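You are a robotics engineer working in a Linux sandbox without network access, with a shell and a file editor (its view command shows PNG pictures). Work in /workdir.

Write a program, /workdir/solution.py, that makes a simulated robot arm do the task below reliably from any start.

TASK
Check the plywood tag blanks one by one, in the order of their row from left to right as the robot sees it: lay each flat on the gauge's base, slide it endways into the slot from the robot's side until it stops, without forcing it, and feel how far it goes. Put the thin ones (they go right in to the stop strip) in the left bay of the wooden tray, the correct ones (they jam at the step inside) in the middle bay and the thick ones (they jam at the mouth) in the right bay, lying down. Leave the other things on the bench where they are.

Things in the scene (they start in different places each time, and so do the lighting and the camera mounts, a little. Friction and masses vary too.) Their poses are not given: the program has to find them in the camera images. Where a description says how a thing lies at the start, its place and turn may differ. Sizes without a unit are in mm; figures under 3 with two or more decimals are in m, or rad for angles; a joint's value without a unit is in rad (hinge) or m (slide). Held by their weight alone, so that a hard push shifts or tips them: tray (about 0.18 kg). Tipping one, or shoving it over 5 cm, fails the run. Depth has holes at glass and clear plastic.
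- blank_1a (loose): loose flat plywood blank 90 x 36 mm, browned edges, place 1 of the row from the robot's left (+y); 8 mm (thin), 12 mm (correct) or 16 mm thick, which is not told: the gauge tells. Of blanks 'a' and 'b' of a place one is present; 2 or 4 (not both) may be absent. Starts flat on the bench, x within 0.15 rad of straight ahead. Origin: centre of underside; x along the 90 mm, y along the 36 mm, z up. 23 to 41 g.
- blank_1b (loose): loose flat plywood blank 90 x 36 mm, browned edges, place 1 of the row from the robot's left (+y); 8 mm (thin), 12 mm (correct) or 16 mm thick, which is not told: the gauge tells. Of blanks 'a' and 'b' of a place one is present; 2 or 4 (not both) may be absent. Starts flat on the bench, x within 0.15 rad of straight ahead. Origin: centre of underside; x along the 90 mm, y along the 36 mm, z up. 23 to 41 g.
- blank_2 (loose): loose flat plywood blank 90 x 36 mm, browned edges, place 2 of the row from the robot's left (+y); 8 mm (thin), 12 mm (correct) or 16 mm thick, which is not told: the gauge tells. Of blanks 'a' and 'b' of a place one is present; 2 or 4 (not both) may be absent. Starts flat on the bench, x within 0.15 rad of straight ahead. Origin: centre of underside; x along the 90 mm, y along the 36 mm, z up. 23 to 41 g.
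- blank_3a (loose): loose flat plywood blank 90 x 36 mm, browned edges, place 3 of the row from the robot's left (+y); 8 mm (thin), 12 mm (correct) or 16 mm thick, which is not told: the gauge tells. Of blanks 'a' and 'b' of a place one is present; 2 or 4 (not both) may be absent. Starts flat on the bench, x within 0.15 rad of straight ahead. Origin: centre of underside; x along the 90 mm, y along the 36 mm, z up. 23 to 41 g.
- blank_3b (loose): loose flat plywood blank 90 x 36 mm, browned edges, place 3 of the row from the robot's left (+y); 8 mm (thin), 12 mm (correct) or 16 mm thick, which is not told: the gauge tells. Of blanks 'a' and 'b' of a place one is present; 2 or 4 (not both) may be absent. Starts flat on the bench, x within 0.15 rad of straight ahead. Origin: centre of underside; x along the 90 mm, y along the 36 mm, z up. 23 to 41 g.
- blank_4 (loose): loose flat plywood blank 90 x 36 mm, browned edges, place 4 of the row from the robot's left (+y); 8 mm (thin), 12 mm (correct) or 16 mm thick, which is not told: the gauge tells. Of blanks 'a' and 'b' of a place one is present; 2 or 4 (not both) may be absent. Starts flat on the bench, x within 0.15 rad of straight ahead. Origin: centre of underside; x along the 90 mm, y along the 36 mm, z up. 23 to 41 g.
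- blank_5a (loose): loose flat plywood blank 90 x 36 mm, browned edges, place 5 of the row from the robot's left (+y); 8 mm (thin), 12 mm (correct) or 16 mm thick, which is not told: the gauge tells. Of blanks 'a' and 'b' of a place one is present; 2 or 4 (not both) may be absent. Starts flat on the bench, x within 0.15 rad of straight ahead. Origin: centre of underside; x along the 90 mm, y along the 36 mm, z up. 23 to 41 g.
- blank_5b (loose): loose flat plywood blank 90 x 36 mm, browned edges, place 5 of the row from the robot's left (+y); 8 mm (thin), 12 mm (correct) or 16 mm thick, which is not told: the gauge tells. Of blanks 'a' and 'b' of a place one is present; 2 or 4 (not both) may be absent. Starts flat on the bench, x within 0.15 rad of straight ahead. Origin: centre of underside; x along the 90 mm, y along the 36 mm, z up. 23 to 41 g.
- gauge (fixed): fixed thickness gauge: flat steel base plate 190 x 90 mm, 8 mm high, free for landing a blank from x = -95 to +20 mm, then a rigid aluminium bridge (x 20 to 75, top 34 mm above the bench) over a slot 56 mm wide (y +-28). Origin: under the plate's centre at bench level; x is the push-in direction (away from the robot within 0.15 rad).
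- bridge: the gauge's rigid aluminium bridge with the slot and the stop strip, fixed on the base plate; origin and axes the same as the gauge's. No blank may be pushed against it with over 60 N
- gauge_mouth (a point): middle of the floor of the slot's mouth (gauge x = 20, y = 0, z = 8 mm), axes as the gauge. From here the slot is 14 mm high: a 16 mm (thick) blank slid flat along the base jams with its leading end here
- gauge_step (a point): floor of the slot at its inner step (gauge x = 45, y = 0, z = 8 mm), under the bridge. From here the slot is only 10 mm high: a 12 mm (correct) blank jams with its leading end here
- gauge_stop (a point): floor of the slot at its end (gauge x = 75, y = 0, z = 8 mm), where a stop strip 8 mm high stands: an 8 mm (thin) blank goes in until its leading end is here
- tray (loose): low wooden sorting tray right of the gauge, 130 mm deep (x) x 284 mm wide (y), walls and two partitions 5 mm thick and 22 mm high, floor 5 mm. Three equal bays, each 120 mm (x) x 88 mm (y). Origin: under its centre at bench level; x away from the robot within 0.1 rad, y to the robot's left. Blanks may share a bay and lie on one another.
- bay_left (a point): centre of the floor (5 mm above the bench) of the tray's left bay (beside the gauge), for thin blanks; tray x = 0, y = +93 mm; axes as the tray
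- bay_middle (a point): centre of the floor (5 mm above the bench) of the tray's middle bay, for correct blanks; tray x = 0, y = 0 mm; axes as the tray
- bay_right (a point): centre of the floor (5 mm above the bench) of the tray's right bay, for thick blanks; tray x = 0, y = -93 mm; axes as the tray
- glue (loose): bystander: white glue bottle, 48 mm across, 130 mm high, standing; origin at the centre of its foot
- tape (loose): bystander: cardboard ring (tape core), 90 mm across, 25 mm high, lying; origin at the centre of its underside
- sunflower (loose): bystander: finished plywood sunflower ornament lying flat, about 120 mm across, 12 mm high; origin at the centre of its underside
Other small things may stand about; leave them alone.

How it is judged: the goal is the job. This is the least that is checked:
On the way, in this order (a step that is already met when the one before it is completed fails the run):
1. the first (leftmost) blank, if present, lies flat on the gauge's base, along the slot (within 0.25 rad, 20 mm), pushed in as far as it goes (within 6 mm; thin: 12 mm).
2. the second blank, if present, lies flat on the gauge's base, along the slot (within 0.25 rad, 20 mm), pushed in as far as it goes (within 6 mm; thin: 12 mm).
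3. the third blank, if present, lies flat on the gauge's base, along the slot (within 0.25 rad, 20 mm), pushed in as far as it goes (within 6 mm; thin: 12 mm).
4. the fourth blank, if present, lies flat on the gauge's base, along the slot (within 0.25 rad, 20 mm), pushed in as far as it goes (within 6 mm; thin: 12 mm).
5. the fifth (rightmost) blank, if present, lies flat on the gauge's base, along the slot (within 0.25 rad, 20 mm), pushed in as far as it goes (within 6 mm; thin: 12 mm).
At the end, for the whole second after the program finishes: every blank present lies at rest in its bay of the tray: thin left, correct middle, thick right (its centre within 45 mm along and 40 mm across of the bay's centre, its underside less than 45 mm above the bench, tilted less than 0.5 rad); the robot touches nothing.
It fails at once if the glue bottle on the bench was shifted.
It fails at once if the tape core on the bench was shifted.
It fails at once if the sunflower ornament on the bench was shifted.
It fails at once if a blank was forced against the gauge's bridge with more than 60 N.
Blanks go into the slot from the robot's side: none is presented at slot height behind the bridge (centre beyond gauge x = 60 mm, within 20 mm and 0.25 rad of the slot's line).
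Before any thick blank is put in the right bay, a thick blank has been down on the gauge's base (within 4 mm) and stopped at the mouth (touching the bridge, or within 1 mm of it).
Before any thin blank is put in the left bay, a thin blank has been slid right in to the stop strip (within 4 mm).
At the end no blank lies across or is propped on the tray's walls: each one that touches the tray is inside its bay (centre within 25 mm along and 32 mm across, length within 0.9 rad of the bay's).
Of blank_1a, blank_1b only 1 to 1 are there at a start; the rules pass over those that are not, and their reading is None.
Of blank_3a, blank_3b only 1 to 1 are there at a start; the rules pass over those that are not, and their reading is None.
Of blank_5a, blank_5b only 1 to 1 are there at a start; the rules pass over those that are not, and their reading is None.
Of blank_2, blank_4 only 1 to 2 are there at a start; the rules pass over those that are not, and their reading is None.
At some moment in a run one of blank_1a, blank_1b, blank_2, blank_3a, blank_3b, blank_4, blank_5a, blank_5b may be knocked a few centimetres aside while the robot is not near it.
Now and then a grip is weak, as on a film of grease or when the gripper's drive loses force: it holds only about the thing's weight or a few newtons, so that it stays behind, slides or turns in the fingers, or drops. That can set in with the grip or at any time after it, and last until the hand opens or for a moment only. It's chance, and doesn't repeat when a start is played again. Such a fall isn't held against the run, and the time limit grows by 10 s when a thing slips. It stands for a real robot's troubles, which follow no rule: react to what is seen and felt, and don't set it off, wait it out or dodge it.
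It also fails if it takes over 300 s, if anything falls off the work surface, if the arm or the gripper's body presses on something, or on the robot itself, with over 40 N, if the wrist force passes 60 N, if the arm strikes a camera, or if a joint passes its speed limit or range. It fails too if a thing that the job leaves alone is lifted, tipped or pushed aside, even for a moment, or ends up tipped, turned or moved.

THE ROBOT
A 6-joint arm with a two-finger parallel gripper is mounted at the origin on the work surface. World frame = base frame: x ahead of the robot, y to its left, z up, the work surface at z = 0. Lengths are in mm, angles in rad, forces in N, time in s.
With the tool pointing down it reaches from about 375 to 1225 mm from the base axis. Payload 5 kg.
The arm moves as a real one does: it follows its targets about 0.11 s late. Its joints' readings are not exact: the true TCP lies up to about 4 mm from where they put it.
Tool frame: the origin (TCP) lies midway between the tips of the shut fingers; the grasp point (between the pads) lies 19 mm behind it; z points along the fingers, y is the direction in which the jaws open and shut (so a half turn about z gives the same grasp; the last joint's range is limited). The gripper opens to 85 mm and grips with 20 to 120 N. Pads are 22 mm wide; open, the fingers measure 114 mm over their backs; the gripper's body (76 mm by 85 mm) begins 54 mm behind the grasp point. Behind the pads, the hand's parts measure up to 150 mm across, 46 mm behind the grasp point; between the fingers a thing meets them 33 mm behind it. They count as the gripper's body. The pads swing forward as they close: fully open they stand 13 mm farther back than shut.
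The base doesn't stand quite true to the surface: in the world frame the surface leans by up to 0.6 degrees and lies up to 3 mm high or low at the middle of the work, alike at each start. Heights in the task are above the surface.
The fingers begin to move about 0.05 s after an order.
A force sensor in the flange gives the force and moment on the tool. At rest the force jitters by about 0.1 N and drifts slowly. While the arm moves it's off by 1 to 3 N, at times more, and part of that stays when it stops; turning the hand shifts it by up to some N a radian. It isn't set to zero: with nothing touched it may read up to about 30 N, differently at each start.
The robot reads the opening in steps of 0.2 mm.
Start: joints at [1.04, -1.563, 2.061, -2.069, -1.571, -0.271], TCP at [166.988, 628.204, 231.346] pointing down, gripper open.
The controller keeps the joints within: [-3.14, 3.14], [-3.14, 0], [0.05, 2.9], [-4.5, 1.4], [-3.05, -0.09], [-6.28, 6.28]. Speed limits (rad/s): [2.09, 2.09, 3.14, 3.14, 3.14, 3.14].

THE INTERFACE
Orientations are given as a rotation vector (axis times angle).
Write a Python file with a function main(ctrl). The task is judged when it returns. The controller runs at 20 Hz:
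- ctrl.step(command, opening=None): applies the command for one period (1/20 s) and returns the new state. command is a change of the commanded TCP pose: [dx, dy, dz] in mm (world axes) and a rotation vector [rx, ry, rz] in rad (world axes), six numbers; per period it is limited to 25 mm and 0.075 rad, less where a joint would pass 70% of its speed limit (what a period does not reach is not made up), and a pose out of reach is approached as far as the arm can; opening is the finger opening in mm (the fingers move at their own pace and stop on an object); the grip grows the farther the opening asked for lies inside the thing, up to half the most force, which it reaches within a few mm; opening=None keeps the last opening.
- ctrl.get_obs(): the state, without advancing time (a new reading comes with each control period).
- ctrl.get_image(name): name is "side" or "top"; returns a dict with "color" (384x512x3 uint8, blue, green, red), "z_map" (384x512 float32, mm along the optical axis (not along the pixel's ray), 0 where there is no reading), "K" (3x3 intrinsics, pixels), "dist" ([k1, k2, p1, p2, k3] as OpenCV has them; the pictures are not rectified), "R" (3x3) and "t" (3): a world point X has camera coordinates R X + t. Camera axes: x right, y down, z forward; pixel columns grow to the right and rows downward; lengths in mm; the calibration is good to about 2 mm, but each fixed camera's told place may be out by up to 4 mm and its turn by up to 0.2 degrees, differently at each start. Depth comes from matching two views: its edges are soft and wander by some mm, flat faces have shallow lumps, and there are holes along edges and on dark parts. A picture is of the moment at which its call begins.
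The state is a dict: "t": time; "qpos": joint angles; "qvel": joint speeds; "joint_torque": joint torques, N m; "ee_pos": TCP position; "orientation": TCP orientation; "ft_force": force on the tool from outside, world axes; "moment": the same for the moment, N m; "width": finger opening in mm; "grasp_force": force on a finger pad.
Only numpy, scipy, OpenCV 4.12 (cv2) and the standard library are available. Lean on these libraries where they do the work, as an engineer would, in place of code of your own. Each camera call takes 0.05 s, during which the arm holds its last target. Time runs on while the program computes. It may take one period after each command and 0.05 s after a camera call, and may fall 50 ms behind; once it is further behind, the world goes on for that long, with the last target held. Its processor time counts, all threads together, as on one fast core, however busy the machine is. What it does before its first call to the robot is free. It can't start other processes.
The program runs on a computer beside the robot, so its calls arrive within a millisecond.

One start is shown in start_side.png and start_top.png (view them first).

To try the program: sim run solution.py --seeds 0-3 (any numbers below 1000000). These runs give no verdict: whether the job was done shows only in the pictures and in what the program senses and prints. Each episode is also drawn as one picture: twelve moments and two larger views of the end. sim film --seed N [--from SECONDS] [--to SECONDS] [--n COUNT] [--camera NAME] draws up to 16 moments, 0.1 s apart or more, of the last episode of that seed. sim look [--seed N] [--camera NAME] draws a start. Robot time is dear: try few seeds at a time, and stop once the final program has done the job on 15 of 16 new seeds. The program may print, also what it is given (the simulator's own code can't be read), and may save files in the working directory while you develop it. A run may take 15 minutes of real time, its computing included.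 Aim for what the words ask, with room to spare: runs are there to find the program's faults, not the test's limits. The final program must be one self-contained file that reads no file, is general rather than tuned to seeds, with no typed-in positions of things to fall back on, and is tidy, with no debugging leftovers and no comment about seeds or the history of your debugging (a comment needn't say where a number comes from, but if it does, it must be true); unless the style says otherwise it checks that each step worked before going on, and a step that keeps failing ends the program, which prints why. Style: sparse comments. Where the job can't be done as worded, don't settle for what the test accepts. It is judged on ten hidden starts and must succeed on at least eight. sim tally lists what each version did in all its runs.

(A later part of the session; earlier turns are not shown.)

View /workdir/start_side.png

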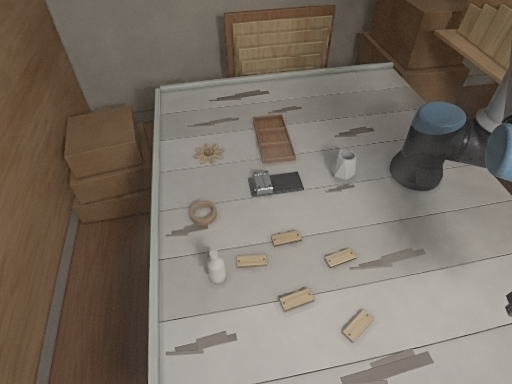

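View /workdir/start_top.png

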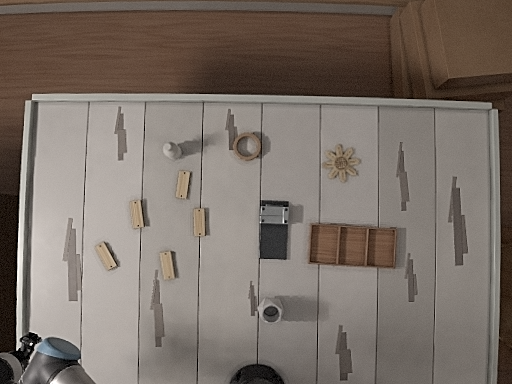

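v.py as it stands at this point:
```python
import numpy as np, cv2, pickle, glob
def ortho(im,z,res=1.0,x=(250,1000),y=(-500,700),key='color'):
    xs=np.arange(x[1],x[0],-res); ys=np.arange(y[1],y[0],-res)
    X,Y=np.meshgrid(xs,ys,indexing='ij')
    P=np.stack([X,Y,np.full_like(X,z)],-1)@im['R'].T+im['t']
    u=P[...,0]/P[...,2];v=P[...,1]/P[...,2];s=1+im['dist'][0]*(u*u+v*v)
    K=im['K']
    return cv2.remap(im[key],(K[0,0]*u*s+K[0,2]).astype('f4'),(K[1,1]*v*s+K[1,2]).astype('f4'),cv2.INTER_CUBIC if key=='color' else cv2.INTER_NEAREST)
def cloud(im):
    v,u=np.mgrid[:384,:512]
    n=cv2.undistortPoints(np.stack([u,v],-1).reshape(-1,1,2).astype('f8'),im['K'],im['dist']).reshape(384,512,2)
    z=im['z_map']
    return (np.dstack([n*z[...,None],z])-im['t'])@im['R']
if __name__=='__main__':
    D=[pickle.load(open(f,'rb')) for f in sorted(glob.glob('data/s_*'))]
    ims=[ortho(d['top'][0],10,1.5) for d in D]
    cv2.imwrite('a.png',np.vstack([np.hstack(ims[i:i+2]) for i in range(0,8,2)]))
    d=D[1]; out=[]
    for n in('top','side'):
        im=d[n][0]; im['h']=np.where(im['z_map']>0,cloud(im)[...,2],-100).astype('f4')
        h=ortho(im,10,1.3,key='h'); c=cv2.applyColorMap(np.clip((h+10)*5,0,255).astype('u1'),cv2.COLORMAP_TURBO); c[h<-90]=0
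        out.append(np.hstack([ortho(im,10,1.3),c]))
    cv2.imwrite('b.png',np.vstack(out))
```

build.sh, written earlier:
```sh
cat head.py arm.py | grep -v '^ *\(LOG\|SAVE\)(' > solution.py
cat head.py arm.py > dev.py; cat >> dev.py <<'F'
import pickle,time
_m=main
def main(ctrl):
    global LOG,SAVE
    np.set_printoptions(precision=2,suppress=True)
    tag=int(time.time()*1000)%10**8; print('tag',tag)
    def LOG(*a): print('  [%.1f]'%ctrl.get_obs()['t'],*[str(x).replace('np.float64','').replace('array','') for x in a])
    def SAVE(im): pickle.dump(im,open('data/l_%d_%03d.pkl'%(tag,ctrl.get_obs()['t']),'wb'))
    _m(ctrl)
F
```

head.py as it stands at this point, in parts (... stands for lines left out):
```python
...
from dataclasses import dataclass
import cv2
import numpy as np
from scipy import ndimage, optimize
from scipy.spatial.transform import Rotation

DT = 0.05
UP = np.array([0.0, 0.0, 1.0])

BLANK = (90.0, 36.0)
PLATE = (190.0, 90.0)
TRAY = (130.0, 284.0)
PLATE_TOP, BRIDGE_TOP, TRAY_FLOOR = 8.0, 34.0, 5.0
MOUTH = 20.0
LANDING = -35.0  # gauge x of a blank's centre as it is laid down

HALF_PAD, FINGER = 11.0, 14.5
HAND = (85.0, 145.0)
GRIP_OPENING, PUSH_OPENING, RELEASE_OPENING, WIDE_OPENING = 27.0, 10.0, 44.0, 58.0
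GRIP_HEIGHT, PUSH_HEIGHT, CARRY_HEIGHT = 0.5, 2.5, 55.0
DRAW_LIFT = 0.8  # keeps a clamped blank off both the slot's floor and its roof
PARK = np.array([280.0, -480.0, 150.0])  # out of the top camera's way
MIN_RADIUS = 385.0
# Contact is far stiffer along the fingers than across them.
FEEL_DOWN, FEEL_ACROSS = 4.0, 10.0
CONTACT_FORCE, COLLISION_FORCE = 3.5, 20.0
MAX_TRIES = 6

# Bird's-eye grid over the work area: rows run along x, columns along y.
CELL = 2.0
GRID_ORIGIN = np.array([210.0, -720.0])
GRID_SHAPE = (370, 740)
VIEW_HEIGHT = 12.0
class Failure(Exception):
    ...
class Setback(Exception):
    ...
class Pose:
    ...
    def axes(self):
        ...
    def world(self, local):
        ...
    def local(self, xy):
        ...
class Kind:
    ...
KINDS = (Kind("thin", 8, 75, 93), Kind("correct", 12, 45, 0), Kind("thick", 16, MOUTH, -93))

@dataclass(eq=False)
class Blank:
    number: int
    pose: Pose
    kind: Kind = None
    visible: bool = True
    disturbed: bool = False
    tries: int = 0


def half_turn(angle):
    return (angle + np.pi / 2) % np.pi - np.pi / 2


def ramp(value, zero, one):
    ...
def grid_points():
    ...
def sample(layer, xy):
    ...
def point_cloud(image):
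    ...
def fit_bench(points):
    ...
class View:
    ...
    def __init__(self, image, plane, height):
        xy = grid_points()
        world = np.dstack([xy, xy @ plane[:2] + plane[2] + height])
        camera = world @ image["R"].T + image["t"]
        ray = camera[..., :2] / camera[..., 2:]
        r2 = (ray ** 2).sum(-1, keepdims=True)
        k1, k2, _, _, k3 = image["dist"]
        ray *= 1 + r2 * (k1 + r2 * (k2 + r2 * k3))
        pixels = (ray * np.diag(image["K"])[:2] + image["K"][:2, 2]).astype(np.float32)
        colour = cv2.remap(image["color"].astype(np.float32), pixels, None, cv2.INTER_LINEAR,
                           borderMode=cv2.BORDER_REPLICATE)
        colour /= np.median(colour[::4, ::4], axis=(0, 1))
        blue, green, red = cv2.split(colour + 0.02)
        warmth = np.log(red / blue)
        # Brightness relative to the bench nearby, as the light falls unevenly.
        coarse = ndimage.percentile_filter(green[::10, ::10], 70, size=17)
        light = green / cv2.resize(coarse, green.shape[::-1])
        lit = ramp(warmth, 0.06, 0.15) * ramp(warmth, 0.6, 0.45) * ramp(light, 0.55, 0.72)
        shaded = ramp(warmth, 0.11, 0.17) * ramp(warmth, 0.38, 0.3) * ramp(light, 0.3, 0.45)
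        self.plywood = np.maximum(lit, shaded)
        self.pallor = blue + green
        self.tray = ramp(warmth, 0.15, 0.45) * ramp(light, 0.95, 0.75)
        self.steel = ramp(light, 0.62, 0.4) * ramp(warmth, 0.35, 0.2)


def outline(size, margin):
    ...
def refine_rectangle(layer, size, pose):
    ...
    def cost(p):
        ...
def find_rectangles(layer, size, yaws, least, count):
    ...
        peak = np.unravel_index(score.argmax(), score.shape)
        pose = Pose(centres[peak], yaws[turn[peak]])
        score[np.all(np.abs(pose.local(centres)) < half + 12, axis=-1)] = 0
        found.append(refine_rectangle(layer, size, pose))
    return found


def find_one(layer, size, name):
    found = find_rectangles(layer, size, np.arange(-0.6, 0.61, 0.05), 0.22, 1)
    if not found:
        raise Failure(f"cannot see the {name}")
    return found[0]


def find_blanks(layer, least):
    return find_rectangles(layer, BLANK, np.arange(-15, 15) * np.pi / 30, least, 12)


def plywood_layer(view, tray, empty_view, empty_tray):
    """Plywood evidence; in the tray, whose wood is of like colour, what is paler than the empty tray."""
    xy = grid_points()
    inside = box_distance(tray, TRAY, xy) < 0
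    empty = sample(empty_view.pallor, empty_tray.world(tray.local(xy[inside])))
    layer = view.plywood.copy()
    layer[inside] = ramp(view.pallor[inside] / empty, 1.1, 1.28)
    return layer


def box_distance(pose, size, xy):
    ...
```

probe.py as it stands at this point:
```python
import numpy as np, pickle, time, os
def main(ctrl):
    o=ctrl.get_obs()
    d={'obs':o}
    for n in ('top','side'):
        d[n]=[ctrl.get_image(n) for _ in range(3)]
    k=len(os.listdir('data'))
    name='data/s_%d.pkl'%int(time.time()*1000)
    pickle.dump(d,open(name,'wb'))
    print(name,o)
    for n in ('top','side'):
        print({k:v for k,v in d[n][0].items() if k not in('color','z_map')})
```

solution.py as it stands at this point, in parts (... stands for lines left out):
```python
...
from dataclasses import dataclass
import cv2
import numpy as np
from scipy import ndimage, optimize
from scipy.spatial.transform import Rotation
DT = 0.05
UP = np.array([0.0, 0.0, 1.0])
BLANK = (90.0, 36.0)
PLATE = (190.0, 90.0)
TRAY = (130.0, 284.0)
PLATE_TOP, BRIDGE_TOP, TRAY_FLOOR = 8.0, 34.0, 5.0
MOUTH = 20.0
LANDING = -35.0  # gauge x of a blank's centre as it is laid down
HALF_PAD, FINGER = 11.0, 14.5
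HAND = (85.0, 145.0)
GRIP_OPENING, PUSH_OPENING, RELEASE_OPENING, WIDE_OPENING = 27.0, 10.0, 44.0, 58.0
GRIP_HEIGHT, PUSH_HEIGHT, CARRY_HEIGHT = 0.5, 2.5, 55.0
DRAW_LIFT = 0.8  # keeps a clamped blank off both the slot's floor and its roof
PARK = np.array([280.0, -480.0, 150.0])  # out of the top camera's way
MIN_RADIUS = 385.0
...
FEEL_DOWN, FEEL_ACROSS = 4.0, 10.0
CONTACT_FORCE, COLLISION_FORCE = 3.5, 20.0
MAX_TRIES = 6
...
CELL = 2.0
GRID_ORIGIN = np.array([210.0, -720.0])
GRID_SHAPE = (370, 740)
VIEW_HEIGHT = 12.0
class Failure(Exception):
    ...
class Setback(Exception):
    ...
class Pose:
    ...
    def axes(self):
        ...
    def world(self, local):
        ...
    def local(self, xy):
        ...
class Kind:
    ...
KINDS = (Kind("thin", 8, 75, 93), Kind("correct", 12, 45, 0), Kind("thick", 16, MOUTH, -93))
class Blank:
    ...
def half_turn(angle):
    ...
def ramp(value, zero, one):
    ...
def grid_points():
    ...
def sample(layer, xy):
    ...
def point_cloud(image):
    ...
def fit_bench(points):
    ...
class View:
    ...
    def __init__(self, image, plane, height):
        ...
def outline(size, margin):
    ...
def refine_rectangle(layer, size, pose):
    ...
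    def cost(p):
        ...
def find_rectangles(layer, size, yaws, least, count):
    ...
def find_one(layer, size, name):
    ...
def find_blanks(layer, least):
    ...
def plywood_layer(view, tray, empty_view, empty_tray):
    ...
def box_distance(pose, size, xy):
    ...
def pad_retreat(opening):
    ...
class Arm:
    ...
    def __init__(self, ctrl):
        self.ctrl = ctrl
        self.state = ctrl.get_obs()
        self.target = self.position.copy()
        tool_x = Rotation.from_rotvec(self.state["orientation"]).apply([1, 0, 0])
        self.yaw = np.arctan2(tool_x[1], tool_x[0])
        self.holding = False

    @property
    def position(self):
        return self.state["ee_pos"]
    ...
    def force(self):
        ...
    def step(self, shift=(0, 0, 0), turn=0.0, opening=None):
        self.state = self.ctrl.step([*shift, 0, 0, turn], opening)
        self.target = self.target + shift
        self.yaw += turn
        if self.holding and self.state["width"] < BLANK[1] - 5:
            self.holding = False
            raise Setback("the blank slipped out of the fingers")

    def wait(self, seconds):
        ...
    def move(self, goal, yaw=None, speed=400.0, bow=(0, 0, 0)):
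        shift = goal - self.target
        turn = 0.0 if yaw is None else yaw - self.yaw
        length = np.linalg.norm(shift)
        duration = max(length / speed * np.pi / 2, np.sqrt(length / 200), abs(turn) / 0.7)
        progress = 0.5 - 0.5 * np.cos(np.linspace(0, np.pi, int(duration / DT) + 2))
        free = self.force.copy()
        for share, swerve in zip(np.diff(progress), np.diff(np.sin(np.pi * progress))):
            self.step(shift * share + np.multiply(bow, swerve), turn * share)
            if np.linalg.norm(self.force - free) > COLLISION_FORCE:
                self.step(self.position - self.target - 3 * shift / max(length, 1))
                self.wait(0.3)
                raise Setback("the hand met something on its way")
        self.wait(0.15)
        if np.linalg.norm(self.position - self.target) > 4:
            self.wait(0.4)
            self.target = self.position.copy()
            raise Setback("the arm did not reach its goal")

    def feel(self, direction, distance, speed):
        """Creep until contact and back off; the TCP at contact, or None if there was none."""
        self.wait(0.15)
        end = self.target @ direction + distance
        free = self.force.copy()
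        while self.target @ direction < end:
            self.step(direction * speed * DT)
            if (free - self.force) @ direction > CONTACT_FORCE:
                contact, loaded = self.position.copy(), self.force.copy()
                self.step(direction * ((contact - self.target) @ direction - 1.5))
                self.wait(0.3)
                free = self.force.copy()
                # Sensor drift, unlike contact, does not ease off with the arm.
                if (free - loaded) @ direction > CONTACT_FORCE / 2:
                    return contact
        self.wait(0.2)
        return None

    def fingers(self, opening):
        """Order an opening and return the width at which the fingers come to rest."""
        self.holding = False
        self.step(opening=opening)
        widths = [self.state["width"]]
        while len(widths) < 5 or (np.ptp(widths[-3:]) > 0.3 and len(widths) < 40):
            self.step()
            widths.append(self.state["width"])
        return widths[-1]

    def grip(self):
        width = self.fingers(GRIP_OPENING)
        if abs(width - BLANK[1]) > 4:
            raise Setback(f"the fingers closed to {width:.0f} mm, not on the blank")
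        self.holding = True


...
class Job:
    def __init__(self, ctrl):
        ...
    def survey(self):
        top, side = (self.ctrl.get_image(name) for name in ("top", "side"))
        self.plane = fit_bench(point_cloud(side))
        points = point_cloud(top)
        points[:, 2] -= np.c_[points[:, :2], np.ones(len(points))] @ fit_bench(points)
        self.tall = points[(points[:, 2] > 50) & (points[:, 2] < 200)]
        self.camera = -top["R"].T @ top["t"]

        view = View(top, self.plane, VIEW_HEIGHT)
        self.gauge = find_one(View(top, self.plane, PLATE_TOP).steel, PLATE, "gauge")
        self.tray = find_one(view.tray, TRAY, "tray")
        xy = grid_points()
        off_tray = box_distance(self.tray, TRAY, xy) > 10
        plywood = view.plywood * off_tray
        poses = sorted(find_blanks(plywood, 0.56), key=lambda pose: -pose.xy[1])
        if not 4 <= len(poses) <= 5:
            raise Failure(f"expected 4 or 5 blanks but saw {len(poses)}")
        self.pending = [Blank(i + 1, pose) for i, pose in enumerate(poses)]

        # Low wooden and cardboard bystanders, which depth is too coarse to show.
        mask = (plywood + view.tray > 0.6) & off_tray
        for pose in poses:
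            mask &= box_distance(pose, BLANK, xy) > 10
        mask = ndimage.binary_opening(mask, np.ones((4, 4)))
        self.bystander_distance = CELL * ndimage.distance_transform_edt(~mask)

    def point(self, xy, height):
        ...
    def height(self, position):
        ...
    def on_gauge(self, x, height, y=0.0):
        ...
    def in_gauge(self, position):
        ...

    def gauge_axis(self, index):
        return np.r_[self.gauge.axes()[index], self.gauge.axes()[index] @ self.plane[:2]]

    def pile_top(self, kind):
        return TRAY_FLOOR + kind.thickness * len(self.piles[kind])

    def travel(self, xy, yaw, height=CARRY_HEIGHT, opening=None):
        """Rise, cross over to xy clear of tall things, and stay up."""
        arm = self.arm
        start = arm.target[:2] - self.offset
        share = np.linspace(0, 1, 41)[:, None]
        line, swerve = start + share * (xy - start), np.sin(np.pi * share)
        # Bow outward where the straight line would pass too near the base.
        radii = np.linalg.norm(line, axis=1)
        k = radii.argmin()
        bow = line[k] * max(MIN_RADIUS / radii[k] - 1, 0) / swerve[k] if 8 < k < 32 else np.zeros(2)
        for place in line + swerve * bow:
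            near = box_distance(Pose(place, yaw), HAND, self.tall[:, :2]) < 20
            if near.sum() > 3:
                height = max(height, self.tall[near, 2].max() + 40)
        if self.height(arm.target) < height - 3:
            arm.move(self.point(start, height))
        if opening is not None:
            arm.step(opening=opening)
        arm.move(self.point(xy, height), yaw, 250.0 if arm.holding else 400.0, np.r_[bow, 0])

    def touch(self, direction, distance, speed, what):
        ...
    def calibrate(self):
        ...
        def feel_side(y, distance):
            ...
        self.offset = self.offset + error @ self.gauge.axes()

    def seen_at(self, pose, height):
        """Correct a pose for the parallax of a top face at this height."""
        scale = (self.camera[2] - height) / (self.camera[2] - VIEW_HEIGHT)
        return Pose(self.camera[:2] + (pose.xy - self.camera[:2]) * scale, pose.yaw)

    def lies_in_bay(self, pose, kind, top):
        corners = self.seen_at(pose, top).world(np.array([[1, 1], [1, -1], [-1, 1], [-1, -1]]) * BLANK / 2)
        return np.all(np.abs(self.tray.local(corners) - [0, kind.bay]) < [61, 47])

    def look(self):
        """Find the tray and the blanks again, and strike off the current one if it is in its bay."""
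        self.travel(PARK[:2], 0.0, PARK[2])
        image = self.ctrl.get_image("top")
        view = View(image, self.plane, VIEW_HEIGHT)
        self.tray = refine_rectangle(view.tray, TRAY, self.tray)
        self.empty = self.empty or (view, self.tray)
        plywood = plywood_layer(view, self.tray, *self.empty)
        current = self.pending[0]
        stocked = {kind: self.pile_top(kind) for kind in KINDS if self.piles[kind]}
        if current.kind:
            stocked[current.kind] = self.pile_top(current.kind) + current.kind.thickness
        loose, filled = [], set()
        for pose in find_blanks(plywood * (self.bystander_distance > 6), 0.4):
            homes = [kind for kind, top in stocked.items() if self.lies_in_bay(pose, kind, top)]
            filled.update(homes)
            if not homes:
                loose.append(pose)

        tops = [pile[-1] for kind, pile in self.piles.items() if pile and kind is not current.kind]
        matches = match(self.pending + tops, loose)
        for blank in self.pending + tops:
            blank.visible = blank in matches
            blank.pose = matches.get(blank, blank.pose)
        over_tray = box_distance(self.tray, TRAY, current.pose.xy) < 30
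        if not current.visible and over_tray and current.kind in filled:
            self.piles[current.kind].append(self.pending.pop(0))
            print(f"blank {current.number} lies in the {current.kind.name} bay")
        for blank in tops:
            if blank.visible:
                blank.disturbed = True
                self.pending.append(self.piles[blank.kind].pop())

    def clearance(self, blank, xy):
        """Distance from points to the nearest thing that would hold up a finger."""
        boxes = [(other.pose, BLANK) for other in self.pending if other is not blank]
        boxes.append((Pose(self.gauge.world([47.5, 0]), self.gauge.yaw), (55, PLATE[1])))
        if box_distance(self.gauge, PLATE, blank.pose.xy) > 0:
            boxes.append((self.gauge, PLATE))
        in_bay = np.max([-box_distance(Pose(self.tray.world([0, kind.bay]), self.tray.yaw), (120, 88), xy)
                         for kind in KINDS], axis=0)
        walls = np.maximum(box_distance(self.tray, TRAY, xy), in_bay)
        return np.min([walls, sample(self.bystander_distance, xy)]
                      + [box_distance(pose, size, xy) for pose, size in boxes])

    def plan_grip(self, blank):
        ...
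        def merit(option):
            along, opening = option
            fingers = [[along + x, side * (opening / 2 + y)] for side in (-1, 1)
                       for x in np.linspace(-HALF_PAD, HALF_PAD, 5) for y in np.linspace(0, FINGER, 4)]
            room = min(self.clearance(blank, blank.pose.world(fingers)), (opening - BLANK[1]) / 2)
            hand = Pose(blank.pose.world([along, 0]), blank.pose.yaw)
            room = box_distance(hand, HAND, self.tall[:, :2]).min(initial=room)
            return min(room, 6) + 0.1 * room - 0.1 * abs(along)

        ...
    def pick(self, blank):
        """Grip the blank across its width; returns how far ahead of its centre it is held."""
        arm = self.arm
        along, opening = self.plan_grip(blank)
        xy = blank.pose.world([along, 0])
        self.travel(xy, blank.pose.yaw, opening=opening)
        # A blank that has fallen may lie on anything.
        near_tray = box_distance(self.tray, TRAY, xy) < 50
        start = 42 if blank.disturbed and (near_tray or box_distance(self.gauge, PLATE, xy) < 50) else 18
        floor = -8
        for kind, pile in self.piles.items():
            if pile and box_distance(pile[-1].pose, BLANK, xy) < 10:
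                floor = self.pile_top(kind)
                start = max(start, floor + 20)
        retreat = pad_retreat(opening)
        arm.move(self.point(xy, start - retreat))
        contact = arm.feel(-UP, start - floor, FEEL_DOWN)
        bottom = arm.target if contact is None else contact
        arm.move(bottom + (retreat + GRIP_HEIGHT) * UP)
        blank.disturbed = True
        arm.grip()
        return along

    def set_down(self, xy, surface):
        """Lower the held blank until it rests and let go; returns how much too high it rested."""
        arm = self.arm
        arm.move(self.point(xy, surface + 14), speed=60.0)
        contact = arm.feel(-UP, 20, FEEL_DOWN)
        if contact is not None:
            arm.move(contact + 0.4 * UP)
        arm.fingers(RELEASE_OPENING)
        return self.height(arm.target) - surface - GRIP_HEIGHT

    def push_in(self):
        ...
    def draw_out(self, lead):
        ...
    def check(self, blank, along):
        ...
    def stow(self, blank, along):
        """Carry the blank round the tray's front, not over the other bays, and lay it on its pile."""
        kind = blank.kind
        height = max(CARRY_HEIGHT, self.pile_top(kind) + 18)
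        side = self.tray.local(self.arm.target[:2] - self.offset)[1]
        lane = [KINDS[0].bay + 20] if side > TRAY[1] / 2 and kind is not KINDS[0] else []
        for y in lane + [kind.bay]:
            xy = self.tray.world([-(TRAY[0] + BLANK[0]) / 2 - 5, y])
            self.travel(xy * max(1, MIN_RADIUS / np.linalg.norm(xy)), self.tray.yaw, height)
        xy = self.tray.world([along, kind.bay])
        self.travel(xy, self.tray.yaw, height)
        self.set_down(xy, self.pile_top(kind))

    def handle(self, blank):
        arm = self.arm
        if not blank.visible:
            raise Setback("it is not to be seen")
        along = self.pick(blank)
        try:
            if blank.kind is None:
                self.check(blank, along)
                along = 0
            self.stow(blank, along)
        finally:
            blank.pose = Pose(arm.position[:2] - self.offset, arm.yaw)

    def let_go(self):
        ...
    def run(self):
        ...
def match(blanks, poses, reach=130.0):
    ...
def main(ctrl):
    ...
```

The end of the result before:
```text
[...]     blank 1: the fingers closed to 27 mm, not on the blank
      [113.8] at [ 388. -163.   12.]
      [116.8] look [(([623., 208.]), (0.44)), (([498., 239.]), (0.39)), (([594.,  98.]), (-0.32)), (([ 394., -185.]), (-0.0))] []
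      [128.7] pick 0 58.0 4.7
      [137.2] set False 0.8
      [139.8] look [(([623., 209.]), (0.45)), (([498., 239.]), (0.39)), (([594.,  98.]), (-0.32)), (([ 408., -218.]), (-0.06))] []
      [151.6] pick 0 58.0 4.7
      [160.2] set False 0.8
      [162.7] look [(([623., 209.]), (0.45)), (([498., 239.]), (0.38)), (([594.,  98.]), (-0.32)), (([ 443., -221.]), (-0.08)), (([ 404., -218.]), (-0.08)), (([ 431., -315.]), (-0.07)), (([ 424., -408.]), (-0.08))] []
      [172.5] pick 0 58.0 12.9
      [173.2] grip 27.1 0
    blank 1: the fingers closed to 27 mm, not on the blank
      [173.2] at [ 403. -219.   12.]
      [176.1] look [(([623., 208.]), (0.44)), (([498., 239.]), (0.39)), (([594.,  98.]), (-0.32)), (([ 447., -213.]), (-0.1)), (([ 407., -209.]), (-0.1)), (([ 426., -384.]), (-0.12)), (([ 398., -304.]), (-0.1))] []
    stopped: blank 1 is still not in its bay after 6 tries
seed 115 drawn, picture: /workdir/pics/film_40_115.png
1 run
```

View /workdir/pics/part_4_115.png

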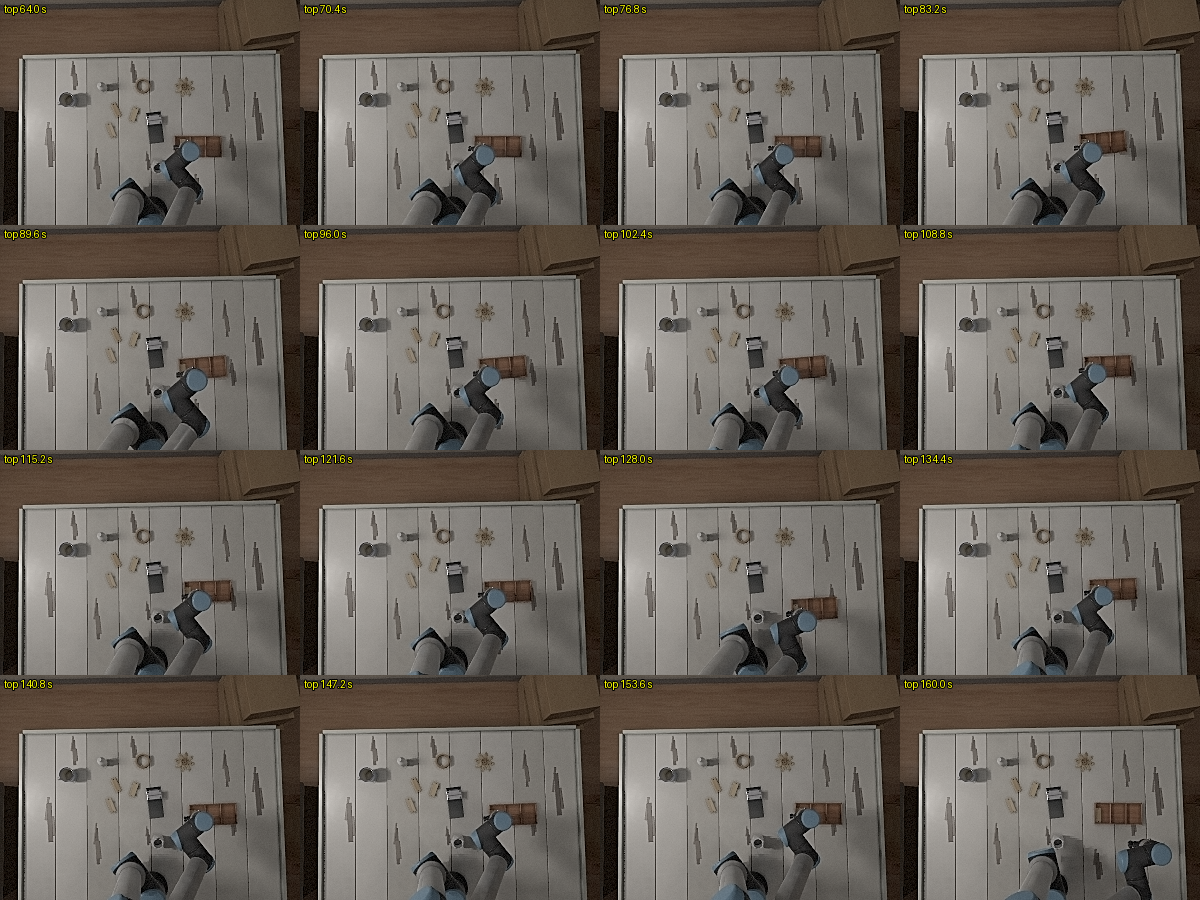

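```bash
cd /workdir; cat > t8.py <<'E'
from head import *
import pickle,glob,sys
from v import ortho
pl=np.array([.007,.001,-5]); e=None; rows=[]
for f in sorted(glob.glob('data/l_23979182*'))[:4]:
    im=pickle.load(open(f,'rb')); v=View(im,pl,12); t=refine_rectangle(v.tray,TRAY,t) if e else find_one(v.tray,TRAY,''); e=e or (v,t)
    print(t,find_one(v.tray,TRAY,''))
    L=plywood_layer(v,t,*e); o=ortho(im,12,.667,(280,520),(-500,-80))
    c=t.world(np.array([[1,1],[1,-1],[-1,-1],[-1,1]])*np.array(TRAY)/2)
    cv2.polylines(o,[np.int32(np.c_[-80-c[:,1],520-c[:,0]]/.667)],True,(0,255,0))
    g=lambda L:cv2.resize(cv2.cvtColor((L[35:155,110:320][::-1,::-1]*255).astype('u1'),8),o.shape[1::-1])
    rows.append(np.hstack([o,g(L),g(v.tray)]))
cv2.imwrite('a.png',np.vstack(rows))
E
python3 t8.py
```

View /workdir/a.png

```text
Pose(xy=array([ 392.18618538, -289.75826087]), yaw=np.float64(-0.017652636955694634)) Pose(xy=array([ 392.18618538, -289.75826087]), yaw=np.float64(-0.017652636955694634))
Pose(xy=array([ 392.06871083, -289.56621491]), yaw=np.float64(-0.017580566776305817)) Pose(xy=array([ 392.10117846, -289.54033484]), yaw=np.float64(-0.01751364316884585))
Pose(xy=array([ 405.28468026, -285.79137612]), yaw=np.float64(-0.02693745742246545)) Pose(xy=array([ 404.22127303, -321.06000854]), yaw=np.float64(-0.030671857800043556))
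Pose(xy=array([ 403.99947701, -314.74909474]), yaw=np.float64(-0.03714937612853619)) Pose(xy=array([ 404.00612645, -314.75951588]), yaw=np.float64(-0.03764040524905332))
```

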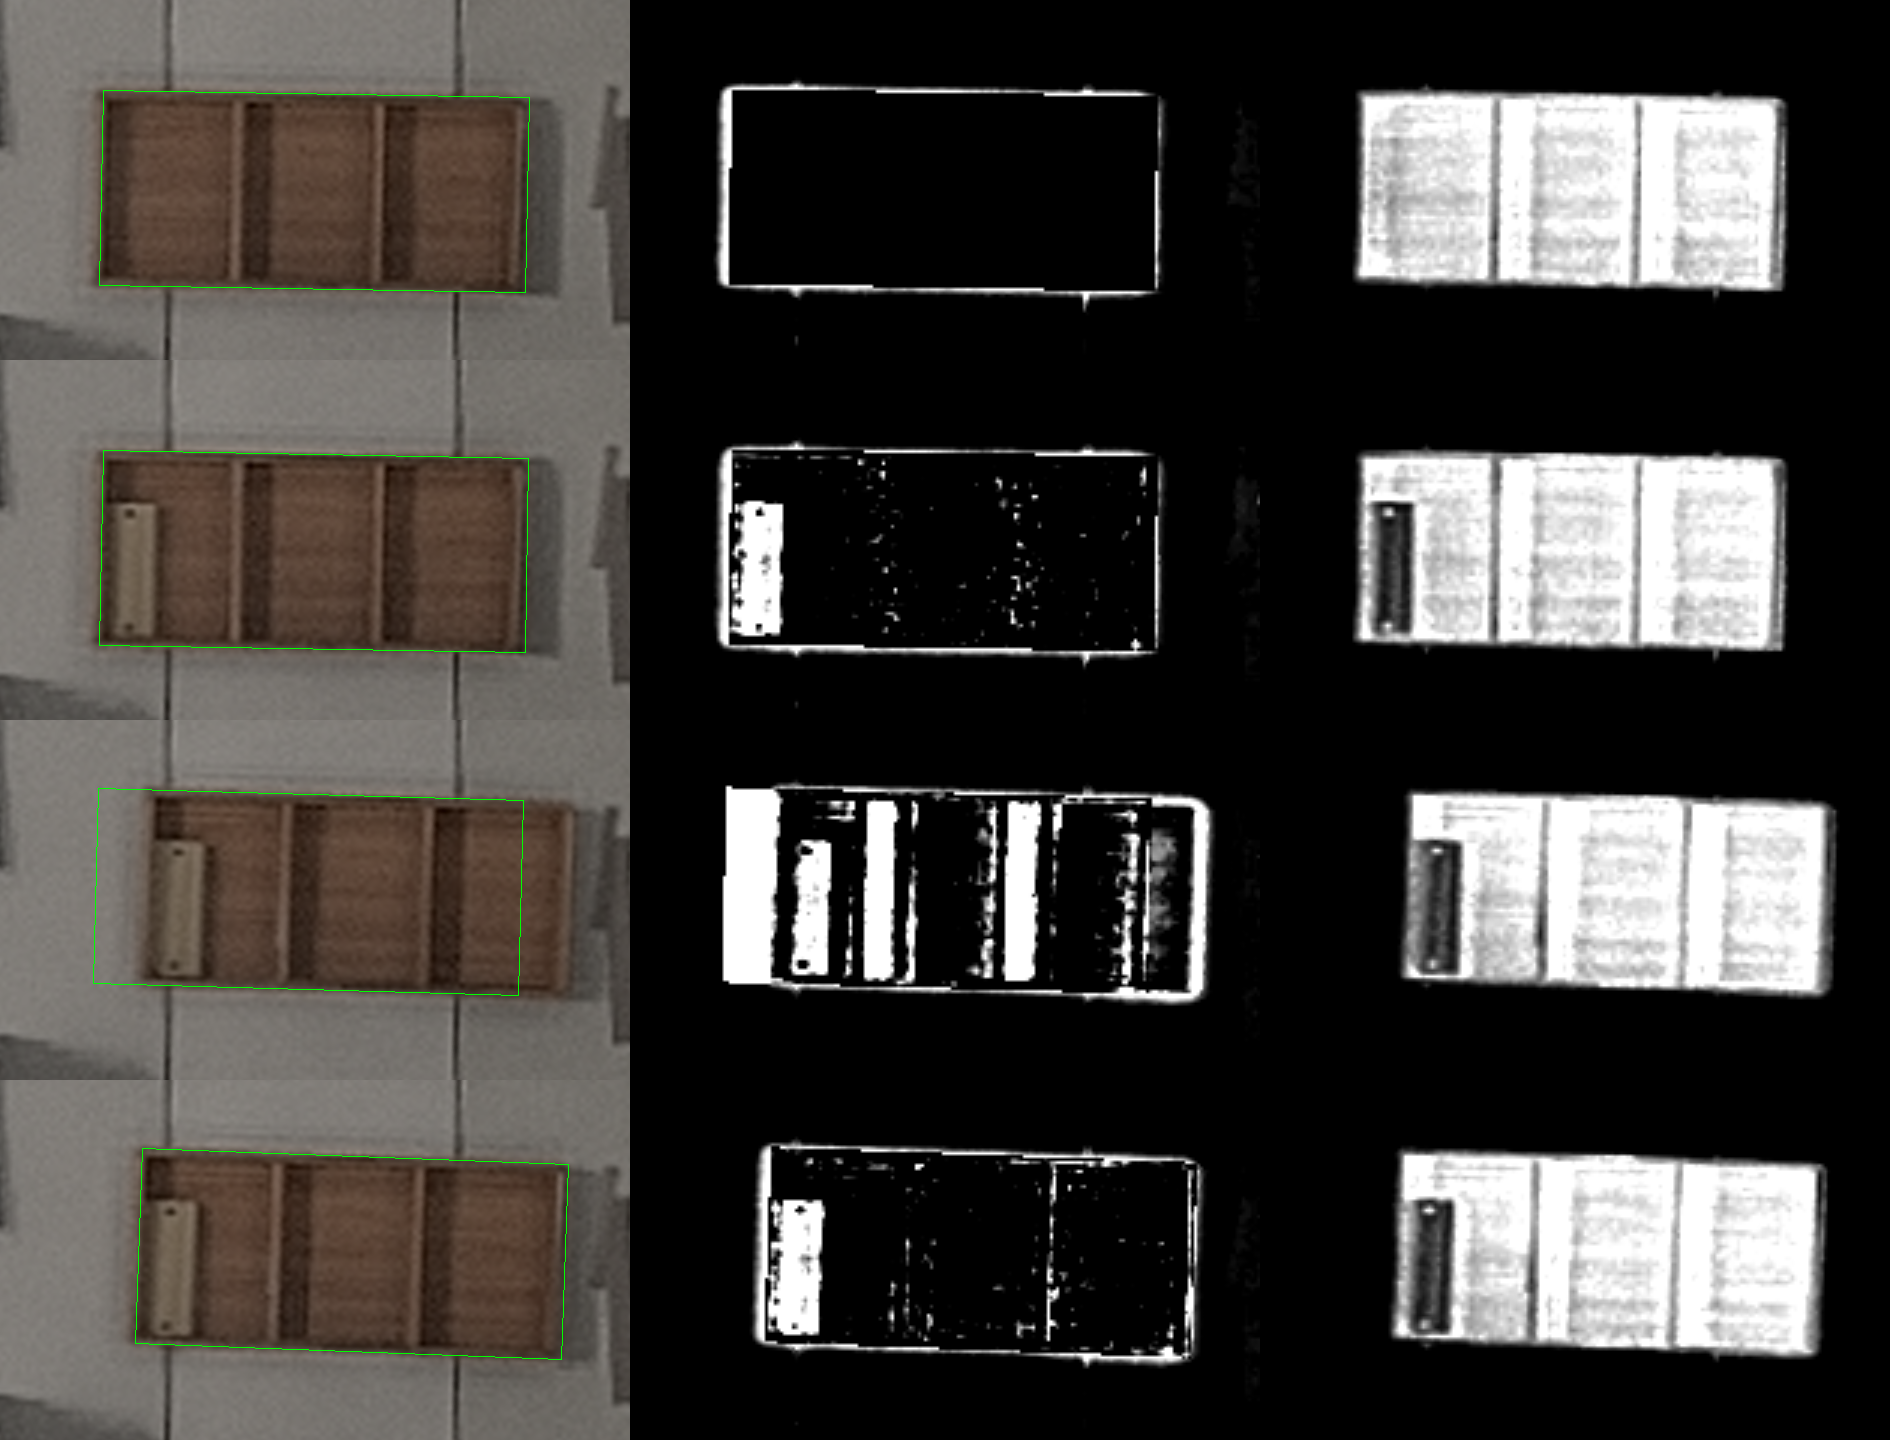

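```bash
cd /workdir; python3 - <<'E'
s=open('head.py').read()
def R(a,b):
    global s
    assert s.count(a)==1,a
    s=s.replace(a,b)
def between(a,b,new):
    global s
    i=s.index(a); j=s.index(b,i); s=s[:i]+new+s[j:]
R("PLATE_TOP, BRIDGE_TOP, TRAY_FLOOR = 8.0, 34.0, 5.0","BRIDGE = (55.0, 90.0)\nBAY = (120.0, 88.0)\nPLATE_TOP, BRIDGE_TOP, TRAY_FLOOR, TRAY_TOP = 8.0, 34.0, 5.0, 22.0")
R("HAND = (85.0, 145.0)","HAND = ((45.0, 145.0), (80.0, 88.0))  # footprints of the finger links and of the body")
R("CONTACT_FORCE, COLLISION_FORCE = 3.5, 20.0","CONTACT_FORCE, DRAG_FORCE, COLLISION_FORCE = 3.5, 8.0, 20.0")
R("        self.steel = ramp(light, 0.62, 0.4) * ramp(warmth, 0.35, 0.2)\n","        self.grey = ramp(warmth, 0.3, 0.15)\n        self.light = light\n")
between("def find_one","def find_blanks",'''def find_tray(view):
    found = find_rectangles(view.tray, TRAY, np.arange(-0.6, 0.61, 0.05), 0.25, 1)
    if not found:
        raise Failure("cannot see the tray")
    return found[0]


def bridge_of(gauge):
    return Pose(gauge.world([MOUTH + BRIDGE[0] / 2, 0]), gauge.yaw)


def find_gauge(view, points):
    """The dark grey plate that has a raised bridge, which tells it from a shadow."""
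    dark = view.grey * ramp(view.light, 0.85, 0.45)
    for pose in find_rectangles(dark, PLATE, np.arange(-0.6, 0.61, 0.05), 0.1, 6):
        heights = points[box_distance(bridge_of(pose), BRIDGE, points[:, :2]) < -5, 2]
        if len(heights) > 10 and abs(np.median(heights) - BRIDGE_TOP) < 16:
            level = np.median(sample(view.light, pose.world(outline((70, 60), 0) + [LANDING, 0])))
            return refine_rectangle(view.grey * ramp(view.light, level + 0.25, level + 0.04), PLATE, pose)
    raise Failure("cannot see the gauge")


''')
R("inside = box_distance(tray, TRAY, xy) < 0","inside = box_distance(tray, TRAY, xy) < 7  # takes in the colour fringe at the rim")
R('''    layer[inside] = ramp(view.pallor[inside] / empty, 1.1, 1.28)''','''    layer[inside] = ramp(view.pallor[inside] / empty, 1.1, 1.28)''')
open('head.py','w').write(s)

s=open('arm.py').read()
R('''        self.holding = False

    @property
    def position''','''        self.holding = False
        self.before_grip = self.force.copy()

    @property
    def position''')
R('''        free = self.force.copy()
        for share''','''        # A fresh grip presses the blank down; that load easing off is no collision.
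        free = np.array([self.force, self.before_grip])
        for share''')
R("if np.linalg.norm(self.force - free) > COLLISION_FORCE","if np.linalg.norm(self.force - free, axis=1).min() > COLLISION_FORCE")
R('''    def fingers(self''','''    def drag(self, contact, shift):
        """Press the fingertips on the spot just felt and slide what is under them."""
        free = self.force.copy()
        self.step(contact - self.target)
        self.wait(0.25)
        count = int(np.linalg.norm(shift) / 0.8) + 1
        for share in [0] * 8 + [1 / count] * count + [0] * 4:
            load = self.force - free
            if np.linalg.norm(load[:2]) > 1.5 * DRAG_FORCE:
                break
            self.step(shift * share + UP * np.clip(0.002 * (load[2] - DRAG_FORCE), -0.05, 0.1))
            LOG("drag", load) if round(self.state["t"] * 20) % 8 == 0 else 0
        self.step(self.position - self.target + 3 * UP)
        self.wait(0.3)

    def fingers(self''')
R('''        width = self.fingers(GRIP_OPENING)
''','''        self.before_grip = self.force.copy()
        width = self.fingers(GRIP_OPENING)
''')
R("if abs(width - BLANK[1]) > 4:","if not BLANK[1] - 4 < width < BLANK[1] + 1.5:")
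R("not on the blank\")","not on the blank alone\")")
R('''find_one(View(top, self.plane, PLATE_TOP).steel, PLATE, "gauge")''',"find_gauge(View(top, self.plane, PLATE_TOP), points)")
R('''find_one(view.tray, TRAY, "tray")''',"find_tray(view)")
R("refine_rectangle(view.tray, TRAY, self.tray)","find_tray(view)")
R("# Low wooden and cardboard bystanders, which depth is too coarse to show.","# Depth is too coarse for the low bystanders, so they are found by colour.")
R('''        self.bystander_distance = CELL * ndimage.distance_transform_edt(~mask)
''','''        mask[tuple(((self.tall[:, :2] - GRID_ORIGIN) / CELL).astype(int).T)] = True
        self.bystander_distance = CELL * ndimage.distance_transform_edt(~mask)
''')
R('''near = box_distance(Pose(place, yaw), HAND, self.tall[:, :2]) < 20''','''near = self.hand_distance(Pose(place, yaw)) < 25''')
R('''    def travel(''','''    def hand_distance(self, pose):
        """Distance from each point of the tall things to the hand at this pose."""
        return np.min([box_distance(pose, size, self.tall[:, :2]) for size in HAND], axis=0)

    def travel(''')
R("self.seen_at(pose, top).world(","pose.world(")
R("def lies_in_bay(self, pose, kind, top)","def lies_in_bay(self, pose, kind)")
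R("< [61, 47])","< np.array(BAY) / 2 + [3, 5])")
R("loose, filled = [], set()","loose, filled = [], {}")
between("            homes = [kind","        tops = ",'''            for kind, top in stocked.items():
                if self.lies_in_bay(self.seen_at(pose, top), kind):
                    filled.setdefault(kind, self.seen_at(pose, top))
                    break
            else:
                loose.append(pose)
        SAVE(image)
        LOG("look", [(p.xy.round(), round(p.yaw, 2)) for p in loose], [(k.name, (self.tray.local(p.xy) - [0, k.bay]).round()) for k, p in filled.items()], self.tray.xy.round())

''')
R('''                self.pending.append(self.piles[blank.kind].pop())
''','''                self.pending.append(self.piles[blank.kind].pop())
        for kind, pose in filled.items():
            if self.piles[kind]:
                self.piles[kind][-1].pose = pose
''')
between("    def clearance","    def set_down",'''    def clearances(self, blank, xy):
        """Least distance from the points to each thing that could be in the way."""
        boxes = [(other.pose, BLANK) for other in self.pending if other is not blank]
        boxes.append((bridge_of(self.gauge), BRIDGE))
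        if box_distance(self.gauge, PLATE, blank.pose.xy) > 0:
            boxes.append((self.gauge, PLATE))
        in_bay = np.max([-box_distance(Pose(self.tray.world([0, kind.bay]), self.tray.yaw), BAY, xy)
                         for kind in KINDS], axis=0)
        walls = np.maximum(box_distance(self.tray, TRAY, xy), in_bay)
        return np.min([walls, sample(self.bystander_distance, xy) - 3]
                      + [box_distance(pose, size, xy) for pose, size in boxes], axis=1)

    def grip_room(self, blank, pose, along, opening):
        """Margin for gripping the blank, were it at this pose."""
        fingers = [[along + x, side * y] for side in (-1, 1) for x in np.linspace(-HALF_PAD, HALF_PAD, 5)
                   for y in np.linspace(min(opening / 2, 24), opening / 2 + FINGER, 5)]
        room = min(self.clearances(blank, pose.world(fingers)).min(), (opening - BLANK[1]) / 2)
        return (self.hand_distance(Pose(pose.world([along, 0]), pose.yaw)) - 4).min(initial=room)

    def plan_grip(self, blank):
        """Room, place along the blank and opening of the best grip, the middle preferred."""
        grips = [(self.grip_room(blank, blank.pose, along, opening), along, opening)
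                 for along in range(-30, 31, 6) for opening in (WIDE_OPENING, 52, 48, RELEASE_OPENING)]
        return max(grips, key=lambda grip: min(grip[0], 6) + 0.1 * grip[0] - 0.1 * abs(grip[1]))

    def plan_drag(self, blank):
        """Shortest free slide after which the blank can be gripped: spot to press, hand yaw, shift."""
        pose = blank.pose
        rim = pose.world(outline(BLANK, 0))
        allowed = np.minimum(self.clearances(blank, rim), 4) - 1
        holds = [Pose(pose.world([along, 0]), half_turn(pose.yaw + turn))
                 for along in (0, -15, 15) for turn in np.array([0, 2, 1, 3]) * np.pi / 4]
        directions = [Pose(pose.xy, pose.yaw + turn).axes()[0] for turn in np.arange(24) * np.pi / 12]
        for distance in range(6, 121, 6):
            directions = [d for d in directions if np.all(self.clearances(blank, rim + distance * d) > allowed)]
            for shift in distance * np.reshape(directions, (-1, 2)):
                end = Pose(pose.xy + shift, pose.yaw)
                if np.linalg.norm(end.xy) < min(MIN_RADIUS, np.linalg.norm(pose.xy) - 10):
                    continue
                if max(self.grip_room(blank, end, along, 48) for along in (-12, 0, 12)) < 5.5:
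                    continue
                for hold in holds:
                    if all(np.all(self.hand_distance(Pose(hold.xy + share * shift, hold.yaw)) > 8)
                           for share in (0, 0.5, 1)):
                        return hold, shift
        return None

    def search_height(self, blank):
        """A height above the blank's top, whatever it may have fallen on."""
        under = [(self.gauge, PLATE, PLATE_TOP), (bridge_of(self.gauge), BRIDGE, BRIDGE_TOP)]
        under.append((self.tray, TRAY, max(TRAY_TOP, *map(self.pile_top, KINDS))))
        under += [(other.pose, BLANK, KINDS[-1].thickness) for other in self.pending if other is not blank]
        rim = blank.pose.world(outline(BLANK, -3))
        support = max([top for pose, size, top in under if box_distance(pose, size, rim).min() < 0], default=0)
        return support + KINDS[-1].thickness + 4

    def slide_clear(self, blank, hold, shift):
        print(f"blank {blank.number} is hemmed in; sliding it {np.linalg.norm(shift):.0f} mm clear")
        start = self.search_height(blank)
        self.travel(hold.xy, hold.yaw, max(CARRY_HEIGHT, start + 10), opening=0)
        self.arm.move(self.point(hold.xy, start))
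        contact = self.touch(-UP, start - 4, FEEL_DOWN, "the blank's top")
        self.arm.drag(contact, np.r_[shift, shift @ self.plane[:2]])
        blank.pose = Pose(blank.pose.xy + shift, blank.pose.yaw)

    def pick(self, blank, room, along, opening):
        arm = self.arm
        xy = blank.pose.world([along, 0])
        if np.any(self.hand_distance(Pose(xy, blank.pose.yaw)) < 0) or (
                room < 0 and sample(self.bystander_distance, blank.pose.world(outline(BLANK, 0))).min() < 25):
            raise Failure(f"blank {blank.number} cannot be reached without disturbing a bystander")
        start = max(self.search_height(blank), BRIDGE_TOP + 5 if room < 2 else 0)
        floor = -8
        for kind, pile in self.piles.items():
            if pile and box_distance(pile[-1].pose, BLANK, xy) < 10:
                floor = self.pile_top(kind)
        retreat = pad_retreat(opening)
        self.travel(xy, blank.pose.yaw, max(CARRY_HEIGHT, start + 10), opening)
        arm.move(self.point(xy, start - retreat))
        contact = arm.feel(-UP, start - floor, FEEL_DOWN)
        bottom = arm.target if contact is None else contact
        LOG("pick", room, along, opening, start, round(self.height(bottom) + retreat, 1))
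        arm.move(bottom + (retreat + GRIP_HEIGHT) * UP)
        arm.grip()

''')
R('''        xy = self.tray.world([along, kind.bay])
        self.travel(xy, self.tray.yaw, height)
''','''        # Follow a pile that has been knocked off centre.
        aside = self.tray.local(self.piles[kind][-1].pose.xy)[1] - kind.bay if self.piles[kind] else 0
        xy = self.tray.world([along, kind.bay + np.clip(aside - np.clip(aside, -5, 5), -18, 18)])
        self.travel(xy, self.tray.yaw, height)
''')
R('''        along = self.pick(blank)
''','''        room, along, opening = self.plan_grip(blank)
        missed, blank.missed = blank.missed, False
        if room < (5 if missed else 2) and (slide := self.plan_drag(blank)):
            return self.slide_clear(blank, *slide)
        blank.missed = True
        self.pick(blank, room, along, opening)
        blank.missed = False
''')
R("                blank.disturbed = True\n","")
open('arm.py','w').write(s)
s=open('head.py').read()
R("    disturbed: bool = False\n","    missed: bool = False  # the last attempt to grip it failed\n")
R("MAX_TRIES = 6","MAX_TRIES = 7")
open('head.py','w').write(s)
E
sh build.sh
sed -i 's/for _ in range(3)/for _ in range(1)/; s/^    print(name,o)/    return/' probe.py; sim run probe.py --seeds 100,112,114,200-223 | tail -1
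cat > t9.py <<'E'
import pickle,glob,time,solution as S,numpy as np
class C:
    def __init__(s,d): s.d=d
    def get_obs(s): return s.d['obs']
    def get_image(s,n): return s.d[n][0]
for f in sorted(glob.glob('data/s_*')):
    d=pickle.load(open(f,'rb'))
    try: j=S.Job(C(d))
    except Exception as e: print(f,e); continue
    v=S.View(d['top'][0],j.plane,12); L=v.plywood*(S.box_distance(j.tray,S.TRAY,S.grid_points())>10)
    t=time.time(); g=[j.plan_grip(b) for b in j.pending]; t=(time.time()-t)/len(g)
    lv=np.median(S.sample(v.light,j.gauge.world(S.outline((70,60),0)-[35,0])))
    print(len(j.pending),[len(S.find_blanks(L,t)) for t in (.46,.5,.62,.66,.7)],j.gauge.xy.round(1),round(j.gauge.yaw,3),'lvl %.2f'%lv,'t %.2f'%t,[(round(float(a),1),b) for a,b,c in g if a<5.9 or b])
E
python3 t9.py
```

```text
27 run
5 [5, 5, 5, 5, 5] [477.9 -95.4] -0.119 lvl 0.33 t 0.02 []
5 [6, 5, 5, 5, 5] [ 480.5 -114.9] -0.141 lvl 0.42 t 0.02 []
4 [4, 4, 4, 3, 3] [ 488.1 -129.8] 0.138 lvl 0.41 t 0.01 []
4 [4, 4, 4, 4, 4] [528.   8.] 0.0 lvl 0.37 t 0.01 []
4 [4, 4, 4, 4, 4] [596.9   3.4] -0.037 lvl 0.40 t 0.01 []
4 [4, 4, 4, 4, 3] [618.6 -37.6] -0.079 lvl 0.32 t 0.01 []
4 [4, 4, 4, 4, 4] [531.2 -95.2] -0.063 lvl 0.26 t 0.01 []
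5 [5, 5, 5, 5, 4] [ 548.1 -180.2] -0.125 lvl 0.38 t 0.02 []
4 [4, 4, 4, 4, 4] [611.5  -3.8] -0.144 lvl 0.31 t 0.02 []
4 [4, 4, 4, 4, 4] [ 548.1 -198.4] 0.059 lvl 0.38 t 0.01 []
4 [4, 4, 4, 4, 4] [ 554.1 -157.3] -0.139 lvl 0.47 t 0.02 []
4 [4, 4, 4, 4, 4] [592.4  -8.8] -0.1 lvl 0.38 t 0.01 []
5 [5, 5, 5, 5, 4] [ 584.  -127.6] 0.032 lvl 0.39 t 0.01 []
4 [4, 4, 4, 4, 4] [ 572.1 -112.8] -0.067 lvl 0.39 t 0.02 []
4 [4, 4, 4, 4, 4] [617.3 -72.2] 0.067 lvl 0.39 t 0.02 []
4 [4, 4, 4, 4, 4] [635.6 -94.3] -0.086 lvl 0.36 t 0.02 []
5 [5, 5, 5, 5, 5] [ 560.7 -133.3] -0.083 lvl 0.33 t 0.02 []
5 [5, 5, 5, 5, 5] [506.7 -40.6] -0.034 lvl 0.47 t 0.02 []
5 [5, 5, 5, 5, 5] [522.1 -57.6] 0.017 lvl 0.40 t 0.01 []
5 [5, 5, 5, 5, 5] [578.2 -87.3] 0.014 lvl 0.44 t 0.02 []
5 [5, 5, 5, 5, 5] [572.5 -10.6] -0.153 lvl 0.37 t 0.01 []
4 [4, 4, 4, 4, 4] [ 606.8 -165.1] 0.037 lvl 0.36 t 0.01 []
4 [4, 4, 4, 4, 4] [ 546. -150.] -0.0 lvl 0.36 t 0.02 []
5 [5, 5, 5, 5, 5] [ 494.2 -150.7] 0.081 lvl 0.43 t 0.02 []
4 [4, 4, 4, 4, 4] [472.9  -6.2] 0.111 lvl 0.43 t 0.01 []
5 [5, 5, 5, 5, 5] [530.1 -92. ] -0.023 lvl 0.48 t 0.02 []
5 [5, 5, 5, 5, 3] [637.8 -42.5] 0.105 lvl 0.34 t 0.01 []
5 [6, 5, 5, 5, 5] [ 618.1 -132. ] 0.024 lvl 0.31 t 0.02 []
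5 [5, 5, 5, 5, 5] [ 616.1 -103. ] 0.056 lvl 0.37 t 0.02 []
5 [5, 5, 5, 5, 5] [ 530.2 -107.9] 0.045 lvl 0.34 t 0.02 []
5 [5, 5, 5, 5, 5] [ 618.4 -150.7] 0.155 lvl 0.43 t 0.02 []
4 [4, 4, 4, 4, 4] [ 500.8 -157.1] 0.126 lvl 0.44 t 0.01 []
5 [5, 5, 5, 5, 5] [611.2 -70.4] 0.049 lvl 0.44 t 0.02 []
5 [5, 5, 5, 5, 5] [526.  -47.3] 0.115 lvl 0.47 t 0.02 []
4 [4, 4, 4, 4, 4] [675.4 455.5] 0.599 lvl 0.59 t 0.01 []
```

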